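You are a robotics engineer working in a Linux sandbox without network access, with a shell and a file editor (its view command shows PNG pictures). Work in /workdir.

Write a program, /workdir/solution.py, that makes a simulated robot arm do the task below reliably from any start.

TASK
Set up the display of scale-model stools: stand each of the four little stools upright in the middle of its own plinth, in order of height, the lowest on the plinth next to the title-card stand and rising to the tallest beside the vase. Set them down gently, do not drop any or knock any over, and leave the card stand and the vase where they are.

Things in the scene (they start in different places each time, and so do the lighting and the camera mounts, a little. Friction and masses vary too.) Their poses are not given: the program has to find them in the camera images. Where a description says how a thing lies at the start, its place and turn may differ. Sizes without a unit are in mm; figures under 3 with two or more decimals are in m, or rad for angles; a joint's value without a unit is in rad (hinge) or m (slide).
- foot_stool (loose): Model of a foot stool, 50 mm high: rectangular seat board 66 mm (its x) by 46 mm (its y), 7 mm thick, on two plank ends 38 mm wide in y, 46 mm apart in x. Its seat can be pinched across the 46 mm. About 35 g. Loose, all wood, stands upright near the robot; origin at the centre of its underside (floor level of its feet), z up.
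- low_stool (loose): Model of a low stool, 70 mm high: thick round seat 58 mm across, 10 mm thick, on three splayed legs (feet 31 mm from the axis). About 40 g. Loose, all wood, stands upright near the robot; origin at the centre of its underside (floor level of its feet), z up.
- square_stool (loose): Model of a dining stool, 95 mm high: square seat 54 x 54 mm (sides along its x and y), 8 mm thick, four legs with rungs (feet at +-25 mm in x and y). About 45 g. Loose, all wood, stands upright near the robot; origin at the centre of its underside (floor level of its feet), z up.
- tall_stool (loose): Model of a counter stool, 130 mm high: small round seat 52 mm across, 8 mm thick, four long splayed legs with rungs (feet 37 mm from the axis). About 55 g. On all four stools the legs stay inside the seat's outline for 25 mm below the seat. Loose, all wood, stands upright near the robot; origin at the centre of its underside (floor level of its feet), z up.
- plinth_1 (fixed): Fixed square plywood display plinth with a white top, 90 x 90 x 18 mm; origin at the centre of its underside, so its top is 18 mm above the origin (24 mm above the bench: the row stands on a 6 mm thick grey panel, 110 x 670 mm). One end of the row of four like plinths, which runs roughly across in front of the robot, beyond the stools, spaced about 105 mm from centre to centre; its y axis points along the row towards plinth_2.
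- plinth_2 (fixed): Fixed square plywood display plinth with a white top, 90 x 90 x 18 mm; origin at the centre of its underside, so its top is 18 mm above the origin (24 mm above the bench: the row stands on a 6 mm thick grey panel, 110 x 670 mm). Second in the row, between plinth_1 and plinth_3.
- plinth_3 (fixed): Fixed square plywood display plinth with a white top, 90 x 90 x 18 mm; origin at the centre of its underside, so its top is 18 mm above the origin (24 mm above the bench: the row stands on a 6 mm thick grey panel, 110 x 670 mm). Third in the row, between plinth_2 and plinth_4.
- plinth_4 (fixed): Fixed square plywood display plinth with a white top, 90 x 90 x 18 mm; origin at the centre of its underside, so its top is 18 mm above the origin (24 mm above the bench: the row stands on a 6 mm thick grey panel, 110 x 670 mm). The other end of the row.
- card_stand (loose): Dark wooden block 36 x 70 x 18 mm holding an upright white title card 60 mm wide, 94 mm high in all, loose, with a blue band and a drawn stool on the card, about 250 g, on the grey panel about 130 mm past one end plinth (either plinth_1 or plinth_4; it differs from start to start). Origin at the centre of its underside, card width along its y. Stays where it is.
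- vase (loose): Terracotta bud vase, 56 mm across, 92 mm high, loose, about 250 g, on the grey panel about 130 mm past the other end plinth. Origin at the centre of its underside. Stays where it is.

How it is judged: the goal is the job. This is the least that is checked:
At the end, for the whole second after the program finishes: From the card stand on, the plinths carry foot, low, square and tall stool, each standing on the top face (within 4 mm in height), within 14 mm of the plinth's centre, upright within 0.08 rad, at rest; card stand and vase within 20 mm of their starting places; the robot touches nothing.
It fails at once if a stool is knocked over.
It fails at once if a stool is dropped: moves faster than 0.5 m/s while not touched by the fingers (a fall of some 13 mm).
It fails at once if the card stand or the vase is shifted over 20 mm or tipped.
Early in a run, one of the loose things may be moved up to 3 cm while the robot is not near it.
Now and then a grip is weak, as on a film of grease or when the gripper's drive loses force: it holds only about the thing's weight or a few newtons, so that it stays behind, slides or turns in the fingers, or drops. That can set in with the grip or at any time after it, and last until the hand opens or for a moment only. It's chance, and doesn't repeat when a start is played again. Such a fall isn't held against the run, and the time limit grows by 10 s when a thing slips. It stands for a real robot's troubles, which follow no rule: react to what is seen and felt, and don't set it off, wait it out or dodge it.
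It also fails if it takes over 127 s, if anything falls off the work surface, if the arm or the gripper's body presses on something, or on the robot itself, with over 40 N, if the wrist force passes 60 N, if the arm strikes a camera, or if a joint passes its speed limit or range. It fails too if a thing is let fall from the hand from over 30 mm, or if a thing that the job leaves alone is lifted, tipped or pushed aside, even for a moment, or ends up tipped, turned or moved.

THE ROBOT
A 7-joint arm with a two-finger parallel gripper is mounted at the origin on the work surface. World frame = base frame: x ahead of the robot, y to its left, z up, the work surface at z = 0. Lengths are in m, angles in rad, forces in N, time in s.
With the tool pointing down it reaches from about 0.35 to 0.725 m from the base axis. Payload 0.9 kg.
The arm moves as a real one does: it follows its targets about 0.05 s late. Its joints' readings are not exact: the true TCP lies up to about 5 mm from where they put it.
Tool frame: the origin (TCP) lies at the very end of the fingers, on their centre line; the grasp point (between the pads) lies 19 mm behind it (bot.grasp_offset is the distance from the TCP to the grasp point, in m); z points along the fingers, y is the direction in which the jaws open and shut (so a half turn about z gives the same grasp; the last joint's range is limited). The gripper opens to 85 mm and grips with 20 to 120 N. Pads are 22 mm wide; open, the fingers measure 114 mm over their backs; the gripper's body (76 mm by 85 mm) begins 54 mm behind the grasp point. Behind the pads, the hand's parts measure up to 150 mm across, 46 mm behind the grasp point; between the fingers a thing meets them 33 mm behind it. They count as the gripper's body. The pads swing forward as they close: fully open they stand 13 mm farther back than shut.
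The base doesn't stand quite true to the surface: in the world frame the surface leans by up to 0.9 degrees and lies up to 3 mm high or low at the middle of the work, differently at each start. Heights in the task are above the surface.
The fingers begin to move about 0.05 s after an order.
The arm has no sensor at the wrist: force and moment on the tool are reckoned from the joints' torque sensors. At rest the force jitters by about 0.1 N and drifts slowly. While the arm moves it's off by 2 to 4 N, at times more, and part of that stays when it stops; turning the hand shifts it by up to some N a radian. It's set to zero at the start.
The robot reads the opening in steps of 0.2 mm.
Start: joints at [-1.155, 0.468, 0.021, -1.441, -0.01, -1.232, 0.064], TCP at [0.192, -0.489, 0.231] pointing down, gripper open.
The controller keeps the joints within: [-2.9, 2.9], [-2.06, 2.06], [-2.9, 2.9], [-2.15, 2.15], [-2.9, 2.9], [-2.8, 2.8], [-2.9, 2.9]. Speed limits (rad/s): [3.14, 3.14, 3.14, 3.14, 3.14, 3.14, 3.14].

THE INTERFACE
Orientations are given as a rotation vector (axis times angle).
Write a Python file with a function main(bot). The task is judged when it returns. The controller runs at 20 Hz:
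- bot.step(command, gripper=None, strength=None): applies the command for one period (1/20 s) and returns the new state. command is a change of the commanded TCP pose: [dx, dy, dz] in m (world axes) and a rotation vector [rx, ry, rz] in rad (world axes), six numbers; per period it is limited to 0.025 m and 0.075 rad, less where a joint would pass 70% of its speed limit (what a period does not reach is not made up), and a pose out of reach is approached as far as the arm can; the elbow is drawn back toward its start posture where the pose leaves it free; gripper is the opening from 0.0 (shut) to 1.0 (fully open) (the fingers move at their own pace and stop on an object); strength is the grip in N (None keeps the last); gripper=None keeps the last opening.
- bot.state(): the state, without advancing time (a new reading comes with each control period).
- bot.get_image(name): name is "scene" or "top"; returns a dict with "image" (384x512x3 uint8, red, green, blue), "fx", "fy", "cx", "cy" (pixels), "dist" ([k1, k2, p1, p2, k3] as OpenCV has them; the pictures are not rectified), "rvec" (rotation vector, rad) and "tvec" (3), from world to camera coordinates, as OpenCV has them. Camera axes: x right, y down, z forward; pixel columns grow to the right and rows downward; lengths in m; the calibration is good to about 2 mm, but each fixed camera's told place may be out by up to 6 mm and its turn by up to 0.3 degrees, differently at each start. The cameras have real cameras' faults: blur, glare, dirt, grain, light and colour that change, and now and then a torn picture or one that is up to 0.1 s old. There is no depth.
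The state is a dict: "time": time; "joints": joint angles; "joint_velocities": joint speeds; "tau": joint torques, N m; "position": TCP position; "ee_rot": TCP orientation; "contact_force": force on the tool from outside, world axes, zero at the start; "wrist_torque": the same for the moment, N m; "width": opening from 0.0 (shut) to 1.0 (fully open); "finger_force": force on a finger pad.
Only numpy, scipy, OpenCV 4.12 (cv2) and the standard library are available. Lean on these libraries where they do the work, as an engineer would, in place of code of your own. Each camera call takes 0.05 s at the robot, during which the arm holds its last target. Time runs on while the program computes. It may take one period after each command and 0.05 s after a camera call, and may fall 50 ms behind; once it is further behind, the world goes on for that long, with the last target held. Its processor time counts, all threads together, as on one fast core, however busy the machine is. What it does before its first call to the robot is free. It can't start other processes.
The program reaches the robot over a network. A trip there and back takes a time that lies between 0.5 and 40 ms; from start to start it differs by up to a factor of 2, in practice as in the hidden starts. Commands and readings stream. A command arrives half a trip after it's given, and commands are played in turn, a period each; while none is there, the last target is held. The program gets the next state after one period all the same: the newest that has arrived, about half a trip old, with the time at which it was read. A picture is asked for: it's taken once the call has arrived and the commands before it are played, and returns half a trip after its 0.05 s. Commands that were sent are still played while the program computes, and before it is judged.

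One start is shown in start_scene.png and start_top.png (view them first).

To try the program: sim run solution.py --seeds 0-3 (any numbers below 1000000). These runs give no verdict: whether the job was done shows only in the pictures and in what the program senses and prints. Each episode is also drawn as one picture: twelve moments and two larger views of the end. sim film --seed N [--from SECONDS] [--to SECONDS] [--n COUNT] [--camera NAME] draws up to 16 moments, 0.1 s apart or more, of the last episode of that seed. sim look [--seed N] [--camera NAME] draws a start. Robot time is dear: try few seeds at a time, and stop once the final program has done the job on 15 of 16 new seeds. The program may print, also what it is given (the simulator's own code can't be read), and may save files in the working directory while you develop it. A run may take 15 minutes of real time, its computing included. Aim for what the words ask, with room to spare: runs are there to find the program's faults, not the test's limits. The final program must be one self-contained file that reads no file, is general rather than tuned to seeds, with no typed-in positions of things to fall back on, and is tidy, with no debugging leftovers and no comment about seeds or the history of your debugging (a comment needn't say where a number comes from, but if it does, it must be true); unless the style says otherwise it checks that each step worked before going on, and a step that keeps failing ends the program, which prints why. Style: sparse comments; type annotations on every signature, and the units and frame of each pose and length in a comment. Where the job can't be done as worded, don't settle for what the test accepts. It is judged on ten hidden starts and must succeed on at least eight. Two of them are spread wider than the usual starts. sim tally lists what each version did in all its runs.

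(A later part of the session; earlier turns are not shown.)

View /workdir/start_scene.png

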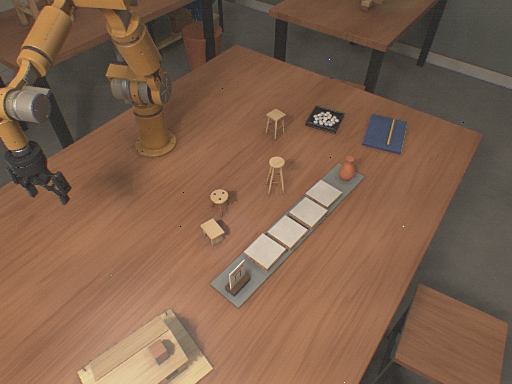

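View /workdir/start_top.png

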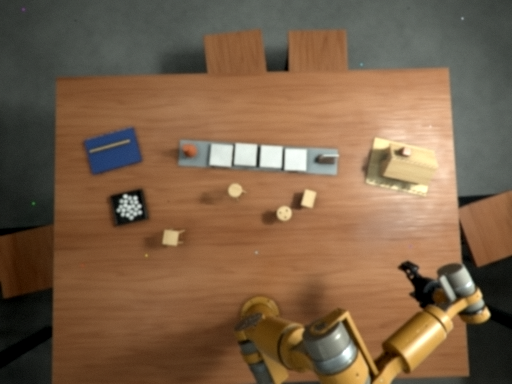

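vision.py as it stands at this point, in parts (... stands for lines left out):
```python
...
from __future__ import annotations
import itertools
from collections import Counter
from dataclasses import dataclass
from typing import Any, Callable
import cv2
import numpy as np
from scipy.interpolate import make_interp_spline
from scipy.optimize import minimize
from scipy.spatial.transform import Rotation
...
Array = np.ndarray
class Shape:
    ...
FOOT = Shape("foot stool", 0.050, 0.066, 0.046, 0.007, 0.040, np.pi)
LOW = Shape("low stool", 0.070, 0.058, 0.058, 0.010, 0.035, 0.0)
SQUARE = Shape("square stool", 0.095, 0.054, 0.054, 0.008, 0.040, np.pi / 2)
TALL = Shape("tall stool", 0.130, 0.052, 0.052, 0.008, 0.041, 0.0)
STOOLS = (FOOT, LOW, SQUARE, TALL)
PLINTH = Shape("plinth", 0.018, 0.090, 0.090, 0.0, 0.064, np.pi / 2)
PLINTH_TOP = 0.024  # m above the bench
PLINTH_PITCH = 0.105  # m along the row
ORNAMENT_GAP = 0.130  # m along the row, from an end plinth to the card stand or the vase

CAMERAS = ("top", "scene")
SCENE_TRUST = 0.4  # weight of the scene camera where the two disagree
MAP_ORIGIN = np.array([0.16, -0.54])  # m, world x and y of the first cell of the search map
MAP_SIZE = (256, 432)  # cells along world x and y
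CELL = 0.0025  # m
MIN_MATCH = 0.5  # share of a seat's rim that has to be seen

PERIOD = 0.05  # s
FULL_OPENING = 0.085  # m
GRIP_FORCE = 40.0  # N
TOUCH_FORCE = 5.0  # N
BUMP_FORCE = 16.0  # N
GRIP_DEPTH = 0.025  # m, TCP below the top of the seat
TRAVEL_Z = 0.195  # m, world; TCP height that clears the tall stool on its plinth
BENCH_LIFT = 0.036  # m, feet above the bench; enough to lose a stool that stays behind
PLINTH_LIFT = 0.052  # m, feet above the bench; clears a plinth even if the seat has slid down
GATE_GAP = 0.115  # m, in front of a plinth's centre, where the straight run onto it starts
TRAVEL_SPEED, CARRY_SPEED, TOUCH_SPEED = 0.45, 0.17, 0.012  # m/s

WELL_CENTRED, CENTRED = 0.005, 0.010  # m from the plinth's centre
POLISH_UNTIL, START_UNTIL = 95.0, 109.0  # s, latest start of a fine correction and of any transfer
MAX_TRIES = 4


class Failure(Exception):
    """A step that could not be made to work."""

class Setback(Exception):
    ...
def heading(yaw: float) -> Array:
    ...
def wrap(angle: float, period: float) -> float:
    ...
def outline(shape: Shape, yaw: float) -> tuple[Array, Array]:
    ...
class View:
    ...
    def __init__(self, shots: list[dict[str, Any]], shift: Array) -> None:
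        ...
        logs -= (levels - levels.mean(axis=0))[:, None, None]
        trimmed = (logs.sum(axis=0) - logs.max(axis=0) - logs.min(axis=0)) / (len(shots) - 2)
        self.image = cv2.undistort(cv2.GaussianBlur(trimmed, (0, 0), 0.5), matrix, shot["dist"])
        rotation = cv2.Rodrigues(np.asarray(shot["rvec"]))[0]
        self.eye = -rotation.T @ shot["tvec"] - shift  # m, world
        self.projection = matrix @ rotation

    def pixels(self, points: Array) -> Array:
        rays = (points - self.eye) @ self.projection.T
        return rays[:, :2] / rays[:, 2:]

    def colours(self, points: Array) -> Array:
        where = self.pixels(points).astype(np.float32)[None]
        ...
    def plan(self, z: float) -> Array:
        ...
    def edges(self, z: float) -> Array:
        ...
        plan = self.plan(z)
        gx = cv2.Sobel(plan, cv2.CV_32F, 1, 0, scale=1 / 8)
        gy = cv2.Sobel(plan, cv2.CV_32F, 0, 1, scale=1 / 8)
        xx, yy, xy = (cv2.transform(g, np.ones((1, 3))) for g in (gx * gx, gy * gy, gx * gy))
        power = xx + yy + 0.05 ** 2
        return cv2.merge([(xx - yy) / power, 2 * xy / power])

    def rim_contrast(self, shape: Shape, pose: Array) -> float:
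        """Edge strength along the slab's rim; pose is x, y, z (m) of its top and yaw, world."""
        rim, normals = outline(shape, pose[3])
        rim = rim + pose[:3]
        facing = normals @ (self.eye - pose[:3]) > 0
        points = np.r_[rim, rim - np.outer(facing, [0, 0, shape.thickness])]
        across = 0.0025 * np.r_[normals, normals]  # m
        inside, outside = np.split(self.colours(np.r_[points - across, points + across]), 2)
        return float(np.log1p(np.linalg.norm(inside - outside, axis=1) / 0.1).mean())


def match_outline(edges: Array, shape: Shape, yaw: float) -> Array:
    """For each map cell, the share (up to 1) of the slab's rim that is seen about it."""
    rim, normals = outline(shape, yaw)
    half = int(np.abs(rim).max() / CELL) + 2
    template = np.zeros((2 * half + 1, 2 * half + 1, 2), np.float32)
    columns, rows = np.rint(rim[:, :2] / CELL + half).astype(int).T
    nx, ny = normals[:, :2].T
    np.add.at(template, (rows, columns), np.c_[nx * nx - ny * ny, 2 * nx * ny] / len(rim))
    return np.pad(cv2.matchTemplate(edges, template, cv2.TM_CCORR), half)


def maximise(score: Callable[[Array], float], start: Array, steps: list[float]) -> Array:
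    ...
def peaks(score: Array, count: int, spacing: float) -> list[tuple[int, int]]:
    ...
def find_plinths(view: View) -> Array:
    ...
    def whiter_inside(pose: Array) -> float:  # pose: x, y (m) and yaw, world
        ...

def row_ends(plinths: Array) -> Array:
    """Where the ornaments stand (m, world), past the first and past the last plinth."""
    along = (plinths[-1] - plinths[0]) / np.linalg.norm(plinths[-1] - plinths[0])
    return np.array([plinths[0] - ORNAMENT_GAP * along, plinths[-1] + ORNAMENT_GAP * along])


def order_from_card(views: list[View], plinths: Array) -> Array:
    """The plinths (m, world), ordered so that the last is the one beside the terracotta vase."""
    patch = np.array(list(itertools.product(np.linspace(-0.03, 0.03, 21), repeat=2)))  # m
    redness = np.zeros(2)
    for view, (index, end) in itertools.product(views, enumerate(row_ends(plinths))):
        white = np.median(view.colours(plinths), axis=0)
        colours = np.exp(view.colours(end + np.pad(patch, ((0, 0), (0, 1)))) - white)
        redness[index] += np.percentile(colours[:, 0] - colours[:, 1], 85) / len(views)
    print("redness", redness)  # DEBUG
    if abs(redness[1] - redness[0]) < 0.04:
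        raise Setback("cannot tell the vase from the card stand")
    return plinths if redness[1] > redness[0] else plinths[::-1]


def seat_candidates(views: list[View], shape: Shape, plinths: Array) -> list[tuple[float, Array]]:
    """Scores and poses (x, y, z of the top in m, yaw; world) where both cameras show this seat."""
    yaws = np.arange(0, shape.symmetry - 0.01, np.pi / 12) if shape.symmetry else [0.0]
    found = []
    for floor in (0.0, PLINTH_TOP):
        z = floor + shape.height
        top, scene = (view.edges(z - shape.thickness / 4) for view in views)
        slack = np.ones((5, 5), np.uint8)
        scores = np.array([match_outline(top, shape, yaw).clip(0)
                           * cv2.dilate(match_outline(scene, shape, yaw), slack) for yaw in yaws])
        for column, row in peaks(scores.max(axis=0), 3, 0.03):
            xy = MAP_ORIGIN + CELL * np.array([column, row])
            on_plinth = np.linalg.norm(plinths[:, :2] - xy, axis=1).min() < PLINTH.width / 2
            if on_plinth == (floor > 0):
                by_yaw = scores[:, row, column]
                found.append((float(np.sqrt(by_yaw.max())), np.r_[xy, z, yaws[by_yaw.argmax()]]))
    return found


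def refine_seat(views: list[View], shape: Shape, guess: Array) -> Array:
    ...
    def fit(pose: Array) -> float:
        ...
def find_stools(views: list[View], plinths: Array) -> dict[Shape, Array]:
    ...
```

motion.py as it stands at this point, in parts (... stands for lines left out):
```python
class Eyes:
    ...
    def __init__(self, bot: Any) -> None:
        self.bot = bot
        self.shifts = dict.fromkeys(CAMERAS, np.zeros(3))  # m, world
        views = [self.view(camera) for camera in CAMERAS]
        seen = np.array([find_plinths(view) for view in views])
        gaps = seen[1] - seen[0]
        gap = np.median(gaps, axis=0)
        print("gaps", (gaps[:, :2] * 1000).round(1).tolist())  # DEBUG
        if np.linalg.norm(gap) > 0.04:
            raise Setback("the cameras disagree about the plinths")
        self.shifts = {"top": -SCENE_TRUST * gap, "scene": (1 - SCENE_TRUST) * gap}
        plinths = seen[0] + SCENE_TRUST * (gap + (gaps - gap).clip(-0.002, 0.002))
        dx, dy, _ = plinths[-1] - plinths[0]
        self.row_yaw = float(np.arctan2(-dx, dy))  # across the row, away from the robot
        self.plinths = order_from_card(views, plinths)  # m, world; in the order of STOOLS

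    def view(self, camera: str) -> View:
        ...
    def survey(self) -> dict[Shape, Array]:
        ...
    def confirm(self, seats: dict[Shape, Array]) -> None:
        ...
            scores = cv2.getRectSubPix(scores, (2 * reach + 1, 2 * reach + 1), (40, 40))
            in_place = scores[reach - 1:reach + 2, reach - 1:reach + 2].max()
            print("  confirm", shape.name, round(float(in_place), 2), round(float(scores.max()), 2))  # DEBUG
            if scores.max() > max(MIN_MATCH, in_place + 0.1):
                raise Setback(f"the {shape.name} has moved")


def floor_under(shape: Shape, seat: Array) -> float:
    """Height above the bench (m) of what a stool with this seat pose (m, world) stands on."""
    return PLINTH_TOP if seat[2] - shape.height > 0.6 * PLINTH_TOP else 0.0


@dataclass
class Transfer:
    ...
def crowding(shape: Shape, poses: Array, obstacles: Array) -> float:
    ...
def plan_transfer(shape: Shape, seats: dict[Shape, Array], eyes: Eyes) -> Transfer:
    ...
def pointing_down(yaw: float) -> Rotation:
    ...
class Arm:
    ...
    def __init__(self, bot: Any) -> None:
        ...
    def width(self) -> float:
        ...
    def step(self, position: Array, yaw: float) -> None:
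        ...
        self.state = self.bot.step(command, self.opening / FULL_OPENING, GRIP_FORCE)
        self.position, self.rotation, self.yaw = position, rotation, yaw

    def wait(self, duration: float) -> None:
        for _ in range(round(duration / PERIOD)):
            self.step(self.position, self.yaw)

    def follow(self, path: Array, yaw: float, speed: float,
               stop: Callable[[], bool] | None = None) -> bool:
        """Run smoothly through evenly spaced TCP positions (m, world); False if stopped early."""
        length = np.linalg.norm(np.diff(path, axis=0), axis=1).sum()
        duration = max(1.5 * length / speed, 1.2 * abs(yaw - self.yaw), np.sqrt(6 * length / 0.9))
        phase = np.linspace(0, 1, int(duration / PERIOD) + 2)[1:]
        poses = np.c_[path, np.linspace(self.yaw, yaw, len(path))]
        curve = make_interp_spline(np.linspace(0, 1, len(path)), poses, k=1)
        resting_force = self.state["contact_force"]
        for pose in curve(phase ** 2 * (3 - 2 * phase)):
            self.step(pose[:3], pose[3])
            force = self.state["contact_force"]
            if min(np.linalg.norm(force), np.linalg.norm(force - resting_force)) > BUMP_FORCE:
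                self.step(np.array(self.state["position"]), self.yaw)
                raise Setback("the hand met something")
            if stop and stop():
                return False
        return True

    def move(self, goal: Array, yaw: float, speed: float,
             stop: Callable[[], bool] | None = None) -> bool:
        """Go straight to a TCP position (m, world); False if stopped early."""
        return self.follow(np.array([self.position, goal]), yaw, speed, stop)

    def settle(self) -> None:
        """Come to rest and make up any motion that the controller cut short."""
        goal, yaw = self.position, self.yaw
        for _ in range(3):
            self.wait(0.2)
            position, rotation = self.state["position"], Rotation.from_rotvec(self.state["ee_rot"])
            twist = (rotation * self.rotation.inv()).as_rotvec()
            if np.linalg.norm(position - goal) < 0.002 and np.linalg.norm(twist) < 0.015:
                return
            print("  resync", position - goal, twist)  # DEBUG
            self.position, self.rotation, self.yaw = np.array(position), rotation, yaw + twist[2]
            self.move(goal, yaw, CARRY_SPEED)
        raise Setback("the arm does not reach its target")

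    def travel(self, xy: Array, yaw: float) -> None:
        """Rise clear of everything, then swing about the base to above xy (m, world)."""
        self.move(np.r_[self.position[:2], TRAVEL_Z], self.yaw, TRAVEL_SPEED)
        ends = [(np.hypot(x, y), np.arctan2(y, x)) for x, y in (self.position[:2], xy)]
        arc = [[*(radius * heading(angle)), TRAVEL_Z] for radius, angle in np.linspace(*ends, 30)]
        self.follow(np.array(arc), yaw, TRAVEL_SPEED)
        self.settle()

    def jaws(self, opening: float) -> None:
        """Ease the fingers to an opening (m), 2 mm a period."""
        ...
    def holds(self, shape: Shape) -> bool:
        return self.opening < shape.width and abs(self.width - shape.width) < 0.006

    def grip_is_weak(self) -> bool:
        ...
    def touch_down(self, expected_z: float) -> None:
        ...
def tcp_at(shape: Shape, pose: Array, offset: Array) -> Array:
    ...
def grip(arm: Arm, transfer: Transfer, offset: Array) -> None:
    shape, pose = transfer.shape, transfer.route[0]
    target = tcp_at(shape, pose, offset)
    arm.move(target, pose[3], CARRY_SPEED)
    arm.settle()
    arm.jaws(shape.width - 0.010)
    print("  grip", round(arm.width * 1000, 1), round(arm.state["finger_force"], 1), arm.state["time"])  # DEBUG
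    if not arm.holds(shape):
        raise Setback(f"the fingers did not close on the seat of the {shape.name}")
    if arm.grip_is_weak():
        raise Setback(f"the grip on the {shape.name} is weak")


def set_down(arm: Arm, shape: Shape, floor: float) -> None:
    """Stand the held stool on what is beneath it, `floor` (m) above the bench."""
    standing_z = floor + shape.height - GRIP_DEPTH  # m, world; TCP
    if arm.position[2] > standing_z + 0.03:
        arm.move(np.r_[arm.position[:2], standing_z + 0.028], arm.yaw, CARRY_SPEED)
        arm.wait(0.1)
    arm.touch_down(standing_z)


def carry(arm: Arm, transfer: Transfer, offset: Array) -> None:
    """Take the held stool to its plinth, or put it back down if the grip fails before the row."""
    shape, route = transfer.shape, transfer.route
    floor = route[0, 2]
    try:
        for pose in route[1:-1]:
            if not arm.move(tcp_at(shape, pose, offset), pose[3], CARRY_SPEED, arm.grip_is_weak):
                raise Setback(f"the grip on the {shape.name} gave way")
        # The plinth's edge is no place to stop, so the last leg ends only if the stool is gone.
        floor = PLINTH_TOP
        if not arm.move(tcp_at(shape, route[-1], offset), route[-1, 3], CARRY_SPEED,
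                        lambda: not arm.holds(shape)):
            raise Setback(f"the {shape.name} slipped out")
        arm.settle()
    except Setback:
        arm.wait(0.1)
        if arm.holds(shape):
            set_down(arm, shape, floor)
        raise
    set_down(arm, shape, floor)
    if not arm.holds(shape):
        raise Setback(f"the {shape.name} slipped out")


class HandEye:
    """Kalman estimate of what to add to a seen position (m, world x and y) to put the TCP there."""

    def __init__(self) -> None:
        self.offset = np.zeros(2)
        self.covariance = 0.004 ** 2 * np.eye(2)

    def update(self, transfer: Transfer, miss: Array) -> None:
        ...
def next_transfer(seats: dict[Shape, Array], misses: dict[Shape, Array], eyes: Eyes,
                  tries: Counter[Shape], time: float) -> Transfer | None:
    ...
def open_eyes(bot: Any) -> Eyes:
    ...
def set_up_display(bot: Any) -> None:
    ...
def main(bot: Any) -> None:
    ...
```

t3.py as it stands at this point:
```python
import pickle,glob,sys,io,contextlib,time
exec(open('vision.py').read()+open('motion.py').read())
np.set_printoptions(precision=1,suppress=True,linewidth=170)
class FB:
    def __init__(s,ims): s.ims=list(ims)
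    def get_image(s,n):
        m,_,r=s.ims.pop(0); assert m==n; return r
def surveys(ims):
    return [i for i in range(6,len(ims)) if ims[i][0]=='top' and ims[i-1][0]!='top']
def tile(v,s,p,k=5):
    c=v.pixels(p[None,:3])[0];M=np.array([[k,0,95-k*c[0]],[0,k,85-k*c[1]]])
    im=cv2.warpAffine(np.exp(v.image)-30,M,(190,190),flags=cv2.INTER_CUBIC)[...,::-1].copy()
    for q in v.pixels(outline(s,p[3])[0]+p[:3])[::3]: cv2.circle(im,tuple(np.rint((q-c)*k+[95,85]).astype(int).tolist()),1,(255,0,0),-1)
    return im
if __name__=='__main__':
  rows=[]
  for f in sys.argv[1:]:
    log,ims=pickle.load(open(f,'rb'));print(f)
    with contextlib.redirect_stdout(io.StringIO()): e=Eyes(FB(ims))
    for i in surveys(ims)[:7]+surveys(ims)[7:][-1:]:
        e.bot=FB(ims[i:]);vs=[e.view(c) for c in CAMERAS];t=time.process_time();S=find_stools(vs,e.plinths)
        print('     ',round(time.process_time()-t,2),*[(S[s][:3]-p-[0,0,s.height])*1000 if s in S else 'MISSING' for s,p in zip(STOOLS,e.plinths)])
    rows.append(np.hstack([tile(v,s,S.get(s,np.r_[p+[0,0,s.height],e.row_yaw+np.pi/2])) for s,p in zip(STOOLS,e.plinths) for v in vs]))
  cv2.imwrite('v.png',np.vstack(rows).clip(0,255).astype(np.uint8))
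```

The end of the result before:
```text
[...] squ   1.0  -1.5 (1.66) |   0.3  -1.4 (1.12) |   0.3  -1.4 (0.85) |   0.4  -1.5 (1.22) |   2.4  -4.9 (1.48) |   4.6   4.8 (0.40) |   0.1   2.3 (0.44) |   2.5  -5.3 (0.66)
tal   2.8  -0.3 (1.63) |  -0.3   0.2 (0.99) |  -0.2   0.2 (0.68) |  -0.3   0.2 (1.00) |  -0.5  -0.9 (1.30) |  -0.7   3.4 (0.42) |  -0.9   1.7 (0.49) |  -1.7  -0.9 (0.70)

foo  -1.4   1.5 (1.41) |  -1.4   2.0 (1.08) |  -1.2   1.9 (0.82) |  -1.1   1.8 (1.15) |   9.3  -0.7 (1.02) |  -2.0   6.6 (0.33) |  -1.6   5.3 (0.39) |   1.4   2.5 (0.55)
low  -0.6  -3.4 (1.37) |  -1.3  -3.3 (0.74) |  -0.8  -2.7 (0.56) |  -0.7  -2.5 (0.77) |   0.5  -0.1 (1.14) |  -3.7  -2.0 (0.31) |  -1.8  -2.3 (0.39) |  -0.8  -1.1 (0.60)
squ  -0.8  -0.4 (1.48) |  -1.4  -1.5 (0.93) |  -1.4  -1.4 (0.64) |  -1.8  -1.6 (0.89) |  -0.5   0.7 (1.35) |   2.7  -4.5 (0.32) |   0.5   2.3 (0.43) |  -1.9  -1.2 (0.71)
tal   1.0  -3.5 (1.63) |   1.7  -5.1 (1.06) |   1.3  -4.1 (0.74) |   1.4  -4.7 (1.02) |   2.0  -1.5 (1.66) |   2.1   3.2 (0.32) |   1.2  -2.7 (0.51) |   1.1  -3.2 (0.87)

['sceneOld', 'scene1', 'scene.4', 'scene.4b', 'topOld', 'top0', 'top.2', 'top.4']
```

```bash
cd /workdir; python3 - <<'E'
s=open('vision.py').read()
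a=s.index('    def rim_contrast');b=s.index('def match_outline')
s=s[:a]+'''    def rim_contrast(self, shape: Shape, pose: Array) -> float:
        """How sharply the seat's colour ends at its rim; pose: x, y, z (m) and yaw, world."""
        rim, normals = outline(shape, pose[3])
        wood = np.median(self.colours(pose[:3] + 0.6 * rim), axis=0)
        facing = normals @ (self.eye - pose[:3]) > 0
        points = pose[:3] + np.r_[rim, rim - np.outer(facing, [0, 0, shape.thickness])]
        across = 0.003 * np.r_[normals, normals]  # m
        unlike = np.linalg.norm(self.colours(np.r_[points - across, points + across]) - wood, axis=1)
        inside, outside = np.split(np.log1p(unlike / 0.1), 2)
        return float(np.mean(outside - inside))


'''+s[b:]
a=s.index('def seat_candidates')
s=s[:a]+'''def trial_yaws(shape: Shape) -> Array:
    return np.arange(0, max(shape.symmetry - 0.01, 0.01), np.pi / 12)


def bench_candidates(views: list[View], shape: Shape) -> list[tuple[float, Array]]:
    """Scores and seat poses (x, y, z in m and yaw; world) where both cameras show this stool."""
    yaws = trial_yaws(shape)
    top, scene = (view.edges(shape.height - shape.thickness / 4) for view in views)
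    slack = np.ones((5, 5), np.uint8)
    scores = np.array([match_outline(top, shape, yaw).clip(0)
                       * cv2.dilate(match_outline(scene, shape, yaw), slack) for yaw in yaws])
    found = []
    for column, row in peaks(scores.max(axis=0), 3, 0.03):
        xy, by_yaw = MAP_ORIGIN + CELL * np.array([column, row]), scores[:, row, column]
        found.append((float(np.sqrt(by_yaw.max())), np.r_[xy, shape.height, yaws[by_yaw.argmax()]]))
    return found


def match_near(view: View, shape: Shape, point: Array, reach: float) -> tuple[float, Array]:
    """Best score and seat pose (m, world) in one view, level with `point` and within `reach`."""
    half = round((reach + shape.radius) / CELL) + 2
    centre = tuple((point[:2] - MAP_ORIGIN) / CELL)
    edges = cv2.merge([cv2.getRectSubPix(part, (2 * half + 1, 2 * half + 1), centre)
                       for part in cv2.split(view.edges(point[2] - shape.thickness / 4))])
    offsets = np.arange(-half, half + 1) * CELL  # m
    yaws = trial_yaws(shape)
    scores = np.array([match_outline(edges, shape, yaw) for yaw in yaws])
    scores *= np.hypot(*np.meshgrid(offsets, offsets)) <= reach
    turn, row, column = np.unravel_index(scores.argmax(), scores.shape)
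    return float(scores.max()), np.r_[point + [offsets[column], offsets[row], 0], yaws[turn]]


def refine_seat(views: list[View], shape: Shape, guess: Array) -> Array:
    """The seat pose (x, y, z in m and yaw; world) near the guess; z needs two views to change."""

    def fit(pose: Array) -> float:
        height_penalty = ((pose[2] - guess[2]) / 0.03) ** 2
        return sum(view.rim_contrast(shape, pose) for view in views) - height_penalty

    return maximise(fit, guess, [0.002, 0.002, 0.003 * (len(views) > 1), 0.08])
'''
open('vision.py','w').write(s)

s=open('motion.py').read()
a=s.index('        plinths = seen[0] + SCENE');b=s.index('def floor_under')
s=s[:a]+'''        plinths = seen[0] + SCENE_TRUST * gap
        dx, dy, _ = plinths[-1] - plinths[0]
        self.row_yaw = float(np.arctan2(-dx, dy))  # across the row, away from the robot
        order = slice(None, None, 1 if vase_is_last(views, plinths) else -1)
        self.plinths = plinths[order]  # m, world; centres of the tops in the order of STOOLS
        self.scene_errors = (gaps - gap).clip(-0.004, 0.004)[order]  # m, world; at each plinth
        self.doubted: set[Shape] = set()

    def view(self, camera: str) -> View:
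        return View([self.bot.get_image(camera) for _ in range(3)], self.shifts[camera])

    def survey(self) -> dict[Shape, Array]:
        """Seat poses (x, y, z of the top in m and yaw; world) of the stools seen upright."""
        top, scene = (self.view(camera) for camera in CAMERAS)
        candidates = []
        for shape, plinth, error in zip(STOOLS, self.plinths, self.scene_errors):
            for score, pose in bench_candidates([top, scene], shape):
                if np.linalg.norm(self.plinths[:, :2] - pose[:2], axis=1).min() > PLINTH.radius:
                    candidates.append((score, shape, pose, [top, scene], np.zeros(3)))
            # From above, a seat blurs into its plinth's edges, so only the scene camera counts.
            score, pose = match_near(scene, shape, plinth + [0, 0, shape.height], 0.03)
            candidates.append((score, shape, pose, [scene], error))
        seats: dict[Shape, Array] = {}
        print("  cands", [(c[1].name[:3] + "P" * (len(c[3]) == 1), round(c[0], 2)) for c in sorted(candidates, key=lambda c: -c[0])[:7]])  # DEBUG
        for score, shape, pose, views, error in sorted(candidates, key=lambda found: -found[0]):
            taken = any(np.linalg.norm(pose[:2] - seat[:2]) < 0.04 for seat in seats.values())
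            if score > MIN_MATCH and shape not in seats and not taken:
                seats[shape] = refine_seat(views, shape, pose) - np.r_[error, 0]
        return seats

    def confirm(self, seats: dict[Shape, Array]) -> None:
        """Check, past the arm, that the stools on the bench keep their poses (m, world).

        A half-hidden stool can look moved when it is not, so each is doubted only once.
        """
        view = self.view("scene")
        for shape, seat in seats.items():
            if floor_under(shape, seat) or shape in self.doubted:
                continue
            in_place, nearby = (match_near(view, shape, seat[:3], reach)[0] for reach in (0.004, 0.04))
            if nearby > max(MIN_MATCH, in_place + 0.1):
                self.doubted.add(shape)
                raise Setback(f"the {shape.name} seems to have moved")


'''+s[b:]

a=s.index('    def follow(');b=s.index('    def travel(')
s=s[:a]+'''    def follow(self, path: Array, yaw: float, speed: float,
               brake: Callable[[], bool] | None = None) -> None:
        """Run through evenly spaced TCP positions (m, world), easing to a halt while brake()."""
        length = np.linalg.norm(np.diff(path, axis=0), axis=1).sum()
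        duration = max(1.5 * length / speed, 1.5 * abs(yaw - self.yaw) / TURN_SPEED,
                       np.sqrt(6 * length / ACCELERATION), PERIOD)
        poses = np.c_[path, np.linspace(self.yaw, yaw, len(path))]
        curve = make_interp_spline(np.linspace(0, 1, len(path)), poses, k=1)
        resting_force = self.state["contact_force"]
        phase, pace = 0.0, 1.0
        while phase < 1 and pace > 0:
            phase = min(phase + pace * PERIOD / duration, 1.0)
            pose = curve(phase ** 2 * (3 - 2 * phase))
            self.step(pose[:3], pose[3])
            force = self.state["contact_force"]
            if min(np.linalg.norm(force), np.linalg.norm(force - resting_force)) > BUMP_FORCE:
                self.step(np.array(self.state["position"]), self.yaw)
                raise Setback("the hand met something")
            pace = min(pace + (-0.125 if brake and brake() else 0.125), 1.0)

    def move(self, goal: Array, yaw: float, speed: float,
             brake: Callable[[], bool] | None = None) -> None:
        """Go straight to a TCP position (m, world)."""
        self.follow(np.array([self.position, goal]), yaw, speed, brake)

    def settle(self) -> None:
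        """Come to rest at the target, making up any motion that the controller cut short."""
        goal, yaw = self.position, self.yaw
        for _ in range(3):
            self.wait(0.15)
            for _ in range(12):
                self.wait(PERIOD)
                position = np.array(self.state["position"])
                rotation = Rotation.from_rotvec(self.state["ee_rot"])
                twist = (rotation * self.rotation.inv()).as_rotvec()
                if np.linalg.norm(position - goal) < 0.0015 and np.linalg.norm(twist) < 0.012:
                    return
            print("  resync", position - goal, twist)  # DEBUG
            self.position, self.rotation, self.yaw = position, rotation, yaw + twist[2]
            self.move(goal, yaw, CARRY_SPEED)
        raise Setback("the arm does not reach its target")

'''+s[b:]

a=s.index('def carry(');b=s.index('class HandEye')
s=s[:a]+'''def carry(arm: Arm, transfer: Transfer, offset: Array) -> None:
    """Take the held stool to its plinth, or put it down early if the grip fails on the way."""
    shape, route = transfer.shape, transfer.route
    floor = route[0, 2]
    try:
        for pose in route[1:-1]:
            arm.move(tcp_at(shape, pose, offset), pose[3], CARRY_SPEED, arm.grip_is_weak)
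            if arm.grip_is_weak() or not arm.holds(shape):
                raise Setback(f"the grip on the {shape.name} gave way")
        # The plinth's edge is no place to put a stool down, so the last leg is always finished.
        floor = PLINTH_TOP
        arm.move(tcp_at(shape, route[-1], offset), route[-1, 3], CARRY_SPEED)
        arm.settle()
    finally:
        if arm.holds(shape):
            set_down(arm, shape, floor)
    if not arm.holds(shape):
        raise Setback(f"the {shape.name} slipped out")


'''+s[b:]
s=s.replace('''    finally:
        if arm.holds(shape):
            set_down(arm, shape, floor)
    if not arm.holds(shape):
        raise Setback(f"the {shape.name} slipped out")
''','''        if not arm.holds(shape):
            raise Setback(f"the {shape.name} slipped")
    except Setback:
        if not arm.is_empty():
            set_down(arm, shape, floor)
        raise
    set_down(arm, shape, floor)
''')
s=s.replace('''        return self.opening < shape.width and abs(self.width - shape.width) < 0.006
''','''        return abs(self.width - shape.width) < 0.006

    def is_empty(self) -> bool:
        return self.width < self.opening + 0.001
''')
open('motion.py','w').write(s)
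s=open('vision.py').read()
s=s.replace('''def order_from_card(views: list[View], plinths: Array) -> Array:
    """The plinths (m, world), ordered so that the last is the one beside the terracotta vase."""''','''def vase_is_last(views: list[View], plinths: Array) -> bool:
    """Whether the terracotta vase stands past the last of the plinths (m, world) or the first."""''').replace("return plinths if redness[1] > redness[0] else plinths[::-1]","return bool(redness[1] > redness[0])")
s=s.replace("0.012  # m/s\n","0.012  # m/s\nTURN_SPEED = 1.25  # rad/s\nACCELERATION = 0.9  # m/s^2\n")
open('vision.py','w').write(s)
s=open('t3.py').read()
s=s.replace("S=find_stools(vs,e.plinths)","e.bot=FB(ims[i:]);S=e.survey()")
open('t3.py','w').write(s)
E
python3 t3.py data/run_*
```

```text
data/run_7182866024.pkl
  cands [('tal', 0.88), ('low', 0.88), ('squ', 0.76), ('foo', 0.75), ('fooP', 0.47), ('low', 0.43), ('squP', 0.43)]
      0.46 [-292.2 -241.1  -22.6] [-145.3  147.3  -24.3] [-145.2 -219.1  -24. ] [-316.9  107.5  -24. ]
  cands [('low', 0.89), ('tal', 0.88), ('squ', 0.76), ('foo', 0.76), ('fooP', 0.48), ('low', 0.44), ('squP', 0.43)]
      0.42 [-299.4 -260.2  -20.7] [-145.3  147.1  -24.2] [-145.4 -218.7  -24.3] [-316.8  107.5  -23.8]
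  cands [('tal', 0.88), ('squ', 0.76), ('foo', 0.76), ('lowP', 0.71), ('fooP', 0.49), ('low', 0.43), ('squP', 0.43)]
      0.45 [-300.2 -259.9  -21.7] [-4.  -0.4  0. ] [-144.7 -219.8  -23.3] [-316.8  107.6  -24.1]
  cands [('tal', 0.88), ('foo', 0.76), ('lowP', 0.68), ('squP', 0.59), ('squ', 0.42), ('fooP', 0.42), ('low', 0.41)]
      0.41 [-299.7 -260.1  -21.1] [-4.4 -0.6  0. ] [-1.9 -2.6  0. ] [-316.7  107.5  -24.1]
  cands [('tal', 0.88), ('lowP', 0.7), ('fooP', 0.63), ('squP', 0.59), ('squ', 0.43), ('low', 0.42), ('low', 0.4)]
      0.41 [-2.1 -1.1  0. ] [-4.2 -0.6  0. ] [ 0.1 -2.8  0. ] [-317.1  108.1  -24.5]
  cands [('tal', 0.88), ('lowP', 0.69), ('fooP', 0.63), ('squP', 0.59), ('squ', 0.42), ('low', 0.41), ('low', 0.39)]
      0.4 [-2.1 -0.8  0. ] [-4.9 -0.8  0. ] [-2.1 -2.7  0. ] [-317.8  109.   -25.1]
  cands [('talP', 0.85), ('lowP', 0.69), ('fooP', 0.63), ('squP', 0.57), ('squ', 0.43), ('low', 0.4)]
      0.43 [-2.2 -1.   0. ] [-4.9 -0.9  0. ] [-0.7 -1.6  0. ] [-2.8 -2.6  0. ]
  cands [('talP', 0.84), ('lowP', 0.7), ('fooP', 0.6), ('squP', 0.56), ('squ', 0.42), ('squ', 0.42), ('low', 0.39)]
      0.4 [-3.5  6.   0. ] [-4.8 -0.7  0. ] [-2.  -2.3  0. ] [-2.9 -2.5  0. ]
data/run_7182866236.pkl
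  cands [('low', 0.89), ('foo', 0.69), ('squ', 0.67), ('tal', 0.66), ('foo', 0.43), ('tal', 0.43), ('low', 0.42)]
      0.47 [-199.2  113.7  -22.8] [-256.3 -362.5  -29.5] [-213.9  120.6  -18.1] [-133.6 -100.7  -22.4]
  cands [('low', 0.89), ('tal', 0.67), ('squ', 0.67), ('fooP', 0.5), ('foo', 0.45), ('tal', 0.42), ('squP', 0.4)]
      0.44 MISSING [-246.9 -349.9  -28.7] [-214.1  121.   -18.1] [-133.9 -100.9  -22.6]
  cands [('lowP', 0.76), ('tal', 0.69), ('squ', 0.66), ('fooP', 0.52), ('foo', 0.44), ('tal', 0.42), ('low', 0.41)]
      0.42 [-1.3 -2.5  0. ] [0.1 1.1 0. ] [-214.   120.8  -18. ] [-133.8 -100.8  -22.8]
  cands [('talP', 0.8), ('lowP', 0.75), ('squ', 0.65), ('squP', 0.56), ('fooP', 0.51), ('tal', 0.41), ('foo', 0.38)]
      0.42 [-1.5 -2.6  0. ] [0.6 0.5 0. ] [-213.9  120.6  -18.2] [2.7 0.1 0. ]
  cands [('lowP', 0.8), ('talP', 0.79), ('squP', 0.57), ('fooP', 0.52), ('tal', 0.45), ('low', 0.38), ('foo', 0.37)]
      0.4 [-1.4 -3.5  0. ] [0.2 1.5 0. ] [-1.4  4.8  0. ] [3.1 0.9 0. ]
  cands [('lowP', 0.79), ('talP', 0.76), ('squP', 0.56), ('fooP', 0.51), ('tal', 0.42), ('low', 0.38), ('squ', 0.36)]
      0.4 [-1.4 -2.5  0. ] [0.4 1.7 0. ] [-1.7  5.1  0. ] [2.3 1.  0. ]
  cands [('talP', 0.8), ('lowP', 0.8), ('squP', 0.54), ('fooP', 0.51), ('tal', 0.45), ('low', 0.37), ('squ', 0.36)]
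      0.4 [-1.4 -4.4  0. ] [0.7 1.2 0. ] [-1.7  5.5  0. ] [2.6 0.9 0. ]
  cands [('talP', 0.79), ('lowP', 0.76), ('squP', 0.56), ('fooP', 0.5), ('tal', 0.41), ('squ', 0.38), ('low', 0.38)]
      0.4 [-1.4 -2.7  0. ] [0.6 1.  0. ] [-1.6  5.2  0. ] [3.  0.8 0. ]
data/run_7182866353.pkl
  cands [('tal', 0.9), ('foo', 0.88), ('low', 0.88), ('squ', 0.79), ('low', 0.48), ('foo', 0.48), ('fooP', 0.44)]
      0.39 [-148.6 -162.3  -25.5] [-149.3  127.5  -22.1] [-233.   474.1  -21.2] [-181.4  -63.7  -29.2]
  cands [('tal', 0.9), ('foo', 0.88), ('low', 0.88), ('squ', 0.73), ('low', 0.48), ('foo', 0.46), ('fooP', 0.44)]
      0.41 [-148.9 -162.1  -25.9] [-149.8  128.   -22.7] [-224.1  501.7  -20.7] [-181.2  -63.9  -28.6]
  cands [('tal', 0.89), ('low', 0.88), ('foo', 0.88), ('squ', 0.73), ('low', 0.47), ('foo', 0.45), ('fooP', 0.44)]
      0.43 [-148.1 -162.8  -24.7] [-149.3  128.2  -23. ] [-223.7  501.1  -20.4] [-181.6  -64.   -29.5]
  cands [('low', 0.88), ('foo', 0.87), ('squ', 0.74), ('talP', 0.71), ('foo', 0.45), ('fooP', 0.44), ('low', 0.43)]
      0.42 [-148.6 -162.4  -25.3] [-149.3  128.   -23.1] [-224.   501.2  -20.5] [-0.3  0.1  0. ]
  cands [('foo', 0.87), ('squ', 0.73), ('talP', 0.71), ('lowP', 0.61), ('fooP', 0.51), ('foo', 0.45), ('low', 0.43)]
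      0.46 [-148.1 -163.   -24.7] [ 1.5 -1.2  0. ] [-223.6  501.   -20.4] [-0.2  0.1  0. ]
  cands [('fooP', 0.76), ('squ', 0.74), ('talP', 0.71), ('lowP', 0.61), ('foo', 0.46), ('low', 0.43), ('foo', 0.41)]
      0.47 [0.3 0.  0. ] [ 2.8 -0.3  0. ] [-223.6  501.1  -20.5] [-0.2  0.1  0. ]
  cands [('fooP', 0.76), ('talP', 0.71), ('lowP', 0.67), ('squP', 0.66), ('foo', 0.43), ('low', 0.42), ('tal', 0.4)]
      0.41 [-0.8  0.1  0. ] [ 2.8 -0.3  0. ] [ 0.3 -1.4  0. ] [-0.3  0.2  0. ]
data/run_7182868518.pkl
  cands [('low', 0.94), ('tal', 0.91), ('foo', 0.9), ('squ', 0.71), ('squ', 0.5), ('foo', 0.43), ('fooP', 0.43)]
      0.43 [-231.3 -102.2  -27.7] [-124.6  -47.1  -28.4] [-157.   194.1  -26.9] [-134.7 -642.3  -27.6]
  cands [('tal', 0.91), ('foo', 0.91), ('squ', 0.71), ('lowP', 0.63), ('squ', 0.51), ('foo', 0.44), ('fooP', 0.43)]
      0.46 [-251.  -102.1  -27.6] [-2.9  0.8  0. ] [-156.9  194.   -26.8] [-134.6 -642.4  -27.8]
  cands [('tal', 0.91), ('squ', 0.71), ('lowP', 0.62), ('fooP', 0.53), ('squ', 0.5), ('foo', 0.44), ('low', 0.41)]
      0.44 [-0.6 -3.8  0. ] [-3.1  0.6  0. ] [-157.1  194.3  -27.1] [-135.1 -642.4  -28.5]
  cands [('tal', 0.91), ('lowP', 0.63), ('squP', 0.59), ('fooP', 0.53), ('foo', 0.44), ('tal', 0.39), ('low', 0.37)]
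      0.43 [-0.6 -4.1  0. ] [-3.2  0.4  0. ] [-1.3 -1.2  0. ] [-134.6 -641.9  -27.5]
  cands [('tal', 0.91), ('lowP', 0.63), ('squP', 0.59), ('fooP', 0.54), ('foo', 0.44), ('low', 0.39), ('low', 0.39)]
      0.46 [-0.4 -4.1  0. ] [-3.2  0.7  0. ] [-1.2 -1.3  0. ] [-131.7 -633.2  -28.4]
  cands [('talP', 0.83), ('lowP', 0.63), ('squP', 0.56), ('fooP', 0.53), ('foo', 0.44), ('tal', 0.38), ('low', 0.38)]
      0.44 [-0.7 -4.2  0. ] [-3.1  0.6  0. ] [-1.2 -1.2  0. ] [ 1.6 -5.2  0. ]
  cands [('talP', 0.83), ('lowP', 0.62), ('squP', 0.57), ('fooP', 0.54), ('foo', 0.43), ('tal', 0.39), ('low', 0.38)]
      0.37 [-1.   2.1  0. ] [-3.2  0.5  0. ] [-1.2 -1.2  0. ] [ 1.7 -5.   0. ]
```

```bash
cd /workdir; python3 - <<'E'
s=open('vision.py').read()
a=s.index('    def pixels');b=s.index('    def plan(')
s=s[:a]+'''    def pixels(self, points: Array) -> Array:  # DEBUG
        rays = (points - self.eye) @ self.projection.T  # DEBUG
        return rays[..., :2] / rays[..., 2:]  # DEBUG
  # DEBUG
    def colours(self, points: Array) -> Array:
        """Log colours seen at a list or a table of points (m, world)."""
        table = (points - self.eye).astype(np.float32).reshape(-1, points.shape[-2], 3)
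        rays = cv2.transform(table, self.projection)
        return cv2.remap(self.image, rays[..., :2] / rays[..., 2:], None, cv2.INTER_CUBIC,
                         borderMode=cv2.BORDER_REPLICATE).reshape(points.shape)

'''+s[b:]
a=s.index('    def rim_contrast');b=s.index('def match_outline')
s=s[:a]+'''    def rim_contrast(self, shape: Shape, centres: Array, yaw: float) -> Array:
        """How sharply the colour of a seat at each of the centres (m, world) ends at its rim."""
        rim, normals = outline(shape, yaw)
        wood = np.median(self.colours(centres[:, None] + 0.6 * rim[::3]), axis=1, keepdims=True)
        facing = normals @ (self.eye - centres[0]) > 0
        points = np.r_[rim[::2], (rim - np.outer(facing, [0, 0, shape.thickness]))[1::2]]
        across = 0.003 * np.r_[normals[::2], normals[1::2]]  # m
        colours = self.colours(centres[:, None] + np.r_[points - across, points + across])
        inside, outside = np.split(np.linalg.norm(colours - wood, axis=2), 2, axis=1)
        return np.mean((outside - inside) / (outside + inside + 0.1), axis=1)

    def warmth(self, points: Array) -> float:
        """Log of red over blue that most of the points (m, world) reach."""
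        red, _, blue = self.colours(points).T
        return float(np.percentile(red - blue, 30))


'''+s[b:]
a=s.index('def match_near');b=s.index('def refine_seat')
s=s[:a]+'''def seat_near(view: View, shape: Shape, point: Array, reach: float) -> tuple[float, Array]:
    """Best rim contrast and seat pose (m, world) in one view, level with and around `point`."""
    grid = itertools.product(np.arange(-14, 15) * 0.003, np.arange(-14, 15) * 0.003, [0.0])  # m
    offsets = np.array(list(grid))
    centres = point + offsets[np.linalg.norm(offsets, axis=1) <= reach]
    yaws = trial_yaws(shape)
    scores = np.array([view.rim_contrast(shape, centres, yaw) for yaw in yaws])
    turn, place = np.unravel_index(scores.argmax(), scores.shape)
    return float(scores.max()), np.r_[centres[place], yaws[turn]]


'''+s[b:]
s=s.replace("return sum(view.rim_contrast(shape, pose) for view in views) - height_penalty","return sum(v.rim_contrast(shape, pose[None, :3], pose[3])[0] for v in views) - height_penalty").replace("guess[2]) / 0.03","guess[2]) / 0.04")
open('vision.py','w').write(s)

s=open('motion.py').read()
a=s.index('        candidates = []\n');b=s.index('    def confirm')
s=s[:a]+'''        seats: dict[Shape, Array] = {}
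        dbg = []  # DEBUG
        # From above, a seat blurs into its plinth's edges: that view only has to show wood there.
        for shape, plinth, error in zip(STOOLS, self.plinths, self.scene_errors):
            contrast, pose = seat_near(scene, shape, plinth + [0, 0, shape.height], 0.03)
            core = pose[:3] + 0.5 * outline(shape, pose[3])[0]
            dbg.append("%s %.2f %.2f" % (shape.name[:3], contrast, top.warmth(core) - self.white_warmth))  # DEBUG
            if contrast > MIN_CONTRAST and top.warmth(core) > self.white_warmth + 0.12:
                seats[shape] = refine_seat([scene], shape, pose) - np.r_[error, 0]
        candidates = [(score, shape, pose) for shape in STOOLS if shape not in seats
                      for score, pose in bench_candidates([top, scene], shape)]
        print("  P", *dbg, "| B", *["%s %.2f/%.2f" % (c[1].name[:3], c[0], seat_near(scene, c[1], c[2][:3], 0.009)[0]) for c in sorted(candidates, key=lambda c: -c[0])[:6 - len(seats)]])  # DEBUG
        for score, shape, pose in sorted(candidates, key=lambda candidate: -candidate[0]):
            taken = any(np.linalg.norm(pose[:2] - other[:2]) < 0.05
                        for other in [*seats.values(), *self.plinths])
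            if score > MIN_MATCH and shape not in seats and not taken:
                seats[shape] = refine_seat([top, scene], shape, pose)
        return seats

'''+s[b:]
s=s.replace("        self.doubted: set","        self.white_warmth = views[0].warmth(seen[0])\n        self.doubted: set")
s=s.replace("match_near(view, shape, seat[:3], reach)[0] for reach in (0.004, 0.04))","seat_near(view, shape, seat[:3], reach)[0] for reach in (0.004, 0.036))").replace("max(MIN_MATCH, in_place + 0.1)","max(MIN_CONTRAST, in_place + 0.05)")
open('motion.py','w').write(s)
s=open('vision.py').read()
s=s.replace("has to be seen\n","has to be seen\nMIN_CONTRAST = 0.25\n")
open('vision.py','w').write(s)
E
python3 t3.py data/run_*
```

```text
data/run_7182866024.pkl
  P foo 0.39 0.00 low 0.15 0.00 squ 0.33 0.02 tal 0.12 0.00 | B tal 0.88/0.46 low 0.88/0.47 squ 0.76/0.51 foo 0.75/0.53 low 0.43/0.11 squ 0.43/0.30
      0.44 [-292.  -241.   -22.4] [-145.5  147.7  -24.6] [-145.3 -218.8  -24.4] [-317.9  109.2  -25.4]
  P foo 0.39 -0.00 low 0.16 0.00 squ 0.34 0.03 tal 0.11 -0.00 | B low 0.89/0.48 tal 0.88/0.47 squ 0.76/0.51 foo 0.76/0.57 low 0.44/0.11 squ 0.42/0.30
      0.44 [-299.5 -260.2  -20.6] [-145.2  147.   -24.3] [-145.3 -218.8  -24.2] [-317.5  108.5  -24.6]
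  P foo 0.41 0.00 low 0.44 0.45 squ 0.33 0.03 tal 0.12 -0.10 | B tal 0.88/0.47 squ 0.76/0.51 foo 0.76/0.57 squ 0.48/0.27 tal 0.43/0.37
      0.43 [-299.8 -259.9  -21.3] [-4.4 -0.8  0. ] [-145.3 -218.9  -24.2] [-317.   107.8  -24.2]
  P foo 0.39 0.00 low 0.44 0.45 squ 0.44 0.49 tal 0.12 0.00 | B tal 0.88/0.47 foo 0.76/0.56 foo 0.46/0.18 tal 0.43/0.39
      0.33 [-299.3 -260.2  -20.5] [-4.4 -0.8  0. ] [-1.8 -2.6  0. ] [-317.9  109.2  -25.1]
  P foo 0.44 0.42 low 0.44 0.45 squ 0.42 0.48 tal 0.12 -0.00 | B tal 0.88/0.47 tal 0.47/0.47 tal 0.41/0.40
      0.16 [-2.3 -1.1  0. ] [-4.3 -0.8  0. ] [-2.1 -2.4  0. ] [-317.6  108.7  -25.1]
  P foo 0.44 0.42 low 0.42 0.45 squ 0.43 0.48 tal 0.12 0.00 | B tal 0.88/0.46 tal 0.48/0.46 tal 0.42/0.39
      0.17 [-2.2 -0.9  0. ] [-5. -1.  0.] [-1.6 -2.3  0. ] [-317.4  108.4  -24.8]
  P foo 0.45 0.42 low 0.43 0.45 squ 0.45 0.49 tal 0.47 0.46 | B
      0.13 [-2.3 -0.8  0. ] [-5. -1.  0.] [-1.9 -2.3  0. ] [-2.7 -2.7  0. ]
  P foo 0.46 0.42 low 0.42 0.45 squ 0.44 0.49 tal 0.46 0.46 | B
      0.13 [-3.5  6.   0. ] [-4.8 -0.8  0. ] [-1.9 -2.3  0. ] [-2.7 -2.6  0. ]
data/run_7182866236.pkl
  P foo 0.38 0.00 low 0.12 0.00 squ 0.29 0.02 tal 0.16 -0.00 | B low 0.89/0.55 foo 0.69/0.51 squ 0.67/0.45 tal 0.66/0.54 tal 0.43/0.25 foo 0.43/0.17
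      0.41 [-199.3  113.8  -23.3] [-256.6 -362.9  -29.3] [-214.2  121.4  -19.1] [-133.5 -101.   -22.2]
  P foo 0.40 0.37 low 0.19 0.00 squ 0.28 0.03 tal 0.14 -0.04 | B low 0.89/0.51 tal 0.67/0.54 squ 0.67/0.42 tal 0.42/0.27 low 0.39/0.16
      0.26 [-1.8 -4.7  0. ] [-246.4 -349.7  -28.7] [-213.8  121.6  -19.2] [-134.1 -100.9  -22.4]
  P foo 0.40 0.37 low 0.45 0.37 squ 0.29 0.02 tal 0.14 -0.00 | B tal 0.69/0.54 squ 0.66/0.42 tal 0.45/0.46 tal 0.42/0.23
      0.28 [-1.2 -2.4  0. ] [-0.   1.3  0. ] [-213.9  121.8  -19.2] [-134.3 -100.5  -23. ]
  P foo 0.41 0.36 low 0.46 0.37 squ 0.33 0.02 tal 0.53 0.38 | B squ 0.65/0.43 squ 0.38/0.32 squ 0.37/0.14
      0.25 [-1.5 -4.   0. ] [-0.4 -0.2  0. ] [-213.5  121.6  -19.9] [ 3.  -0.5  0. ]
  P foo 0.44 0.37 low 0.48 0.37 squ 0.43 0.38 tal 0.52 0.37 | B
      0.14 [-1.3 -2.6  0. ] [0.1 1.5 0. ] [-1.7  4.8  0. ] [2.9 0.5 0. ]
  P foo 0.42 0.37 low 0.48 0.37 squ 0.46 0.37 tal 0.48 0.38 | B
      0.15 [-1.7 -4.2  0. ] [0.6 1.5 0. ] [-1.9  4.9  0. ] [2.  1.5 0. ]
  P foo 0.44 0.37 low 0.47 0.36 squ 0.42 0.38 tal 0.52 0.37 | B
      0.16 [-1.5 -4.7  0. ] [-0.1  1.5  0. ] [-2.   5.3  0. ] [2.4 0.6 0. ]
  P foo 0.42 0.37 low 0.49 0.37 squ 0.43 0.37 tal 0.53 0.37 | B
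      0.16 [-1.6 -4.3  0. ] [0.8 0.8 0. ] [-1.9  4.6  0. ] [2.8 0.4 0. ]
data/run_7182866353.pkl
  P foo 0.42 0.01 low 0.12 0.01 squ 0.23 0.00 tal 0.22 0.29 | B tal 0.90/0.48 foo 0.88/0.64 low 0.88/0.46 squ 0.79/0.56 low 0.48/0.10 foo 0.48/0.17
      0.52 [-148.7 -163.3  -25.1] [-149.4  127.4  -21.9] [-233.   474.3  -21.4] [-181.2  -63.7  -28.9]
  P foo 0.42 0.00 low 0.12 0.00 squ 0.24 0.00 tal 0.21 0.29 | B tal 0.90/0.48 foo 0.88/0.64 low 0.88/0.47 squ 0.74/0.52 low 0.47/0.09 foo 0.46/0.24
      0.53 [-149.7 -162.7  -25.8] [-149.7  127.7  -22.3] [-224.1  502.   -21.2] [-181.2  -63.8  -28.8]
  P foo 0.41 0.00 low 0.12 0.01 squ 0.24 0.00 tal 0.21 0.31 | B tal 0.89/0.47 low 0.88/0.47 foo 0.88/0.63 squ 0.73/0.52 low 0.47/0.08 foo 0.45/0.24
      0.51 [-148.9 -163.4  -25.5] [-149.5  127.8  -22.5] [-223.9  502.6  -23. ] [-180.7  -64.7  -28.1]
  P foo 0.42 0.00 low 0.12 0.01 squ 0.24 0.01 tal 0.43 0.51 | B low 0.88/0.47 foo 0.87/0.64 squ 0.74/0.51 foo 0.45/0.23 low 0.43/0.32
      0.48 [-148.9 -163.1  -25.4] [-149.6  127.6  -22.1] [-223.6  501.7  -22. ] [-0.3  0.2  0. ]
  P foo 0.44 0.02 low 0.39 0.55 squ 0.32 0.01 tal 0.43 0.52 | B foo 0.87/0.64 squ 0.74/0.53 foo 0.47/0.44 foo 0.45/0.23
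      0.45 [-148.8 -163.1  -25. ] [ 1.6 -1.9  0. ] [-223.9  501.9  -21.4] [-0.3 -0.1  0. ]
  P foo 0.62 0.46 low 0.41 0.54 squ 0.32 0.00 tal 0.43 0.51 | B squ 0.74/0.53 squ 0.46/0.27 squ 0.42/0.18
      0.26 [-0.3 -0.6  0. ] [ 2.5 -1.2  0. ] [-223.8  502.2  -22.1] [-0.1 -0.   0. ]
  P foo 0.62 0.45 low 0.42 0.54 squ 0.51 0.52 tal 0.41 0.50 | B
      0.15 [-0.5 -0.3  0. ] [ 2.7 -0.4  0. ] [-0.  -1.9  0. ] [-0.2  0.2  0. ]
data/run_7182868518.pkl
  P foo 0.42 0.01 low 0.24 0.00 squ 0.37 0.00 tal 0.21 0.01 | B low 0.94/0.54 tal 0.91/0.63 foo 0.90/0.68 squ 0.71/0.47 squ 0.50/0.13 foo 0.43/0.29
      0.51 [-231.1 -102.8  -27.2] [-124.2  -47.5  -28.2] [-156.9  193.8  -26.9] [-135.1 -642.3  -27.6]
  P foo 0.41 0.01 low 0.34 0.35 squ 0.37 0.00 tal 0.20 0.01 | B tal 0.91/0.63 foo 0.91/0.66 squ 0.71/0.47 squ 0.51/0.14 foo 0.49/0.28
      0.49 [-250.5 -102.5  -26.8] [-3.5  0.6  0. ] [-157.1  193.7  -26.8] [-135.6 -642.3  -28.6]
  P foo 0.46 0.33 low 0.34 0.35 squ 0.37 0.00 tal 0.20 0.01 | B tal 0.91/0.63 squ 0.71/0.47 squ 0.50/0.14 squ 0.44/0.31
      0.28 [-0.2 -4.   0. ] [-3.4  0.5  0. ] [-157.3  194.3  -27.3] [-135.1 -642.5  -27.6]
  P foo 0.46 0.33 low 0.36 0.35 squ 0.38 0.45 tal 0.20 0.10 | B tal 0.91/0.62 tal 0.46/0.26 tal 0.39/0.25
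      0.2 [-0.3 -4.   0. ] [-1.4 -3.3  0. ] [-1.4 -1.1  0. ] [-135.6 -642.3  -28.3]
  P foo 0.46 0.33 low 0.36 0.35 squ 0.37 0.45 tal 0.20 0.11 | B tal 0.91/0.62 tal 0.47/0.24 tal 0.38/0.25
      0.19 [-0.3 -4.   0. ] [-3.   0.5  0. ] [-1.3 -1.1  0. ] [-131.2 -633.8  -26.7]
  P foo 0.46 0.33 low 0.35 0.35 squ 0.40 0.45 tal 0.47 0.38 | B
      0.16 [-0.2 -4.4  0. ] [-1.6 -3.4  0. ] [-1.3 -1.1  0. ] [ 1.4 -5.8  0. ]
  P foo 0.48 0.34 low 0.36 0.36 squ 0.40 0.45 tal 0.47 0.37 | B
      0.16 [-0.9  2.   0. ] [-2.9  0.2  0. ] [-1.2 -1.2  0. ] [ 1.5 -5.9  0. ]
```

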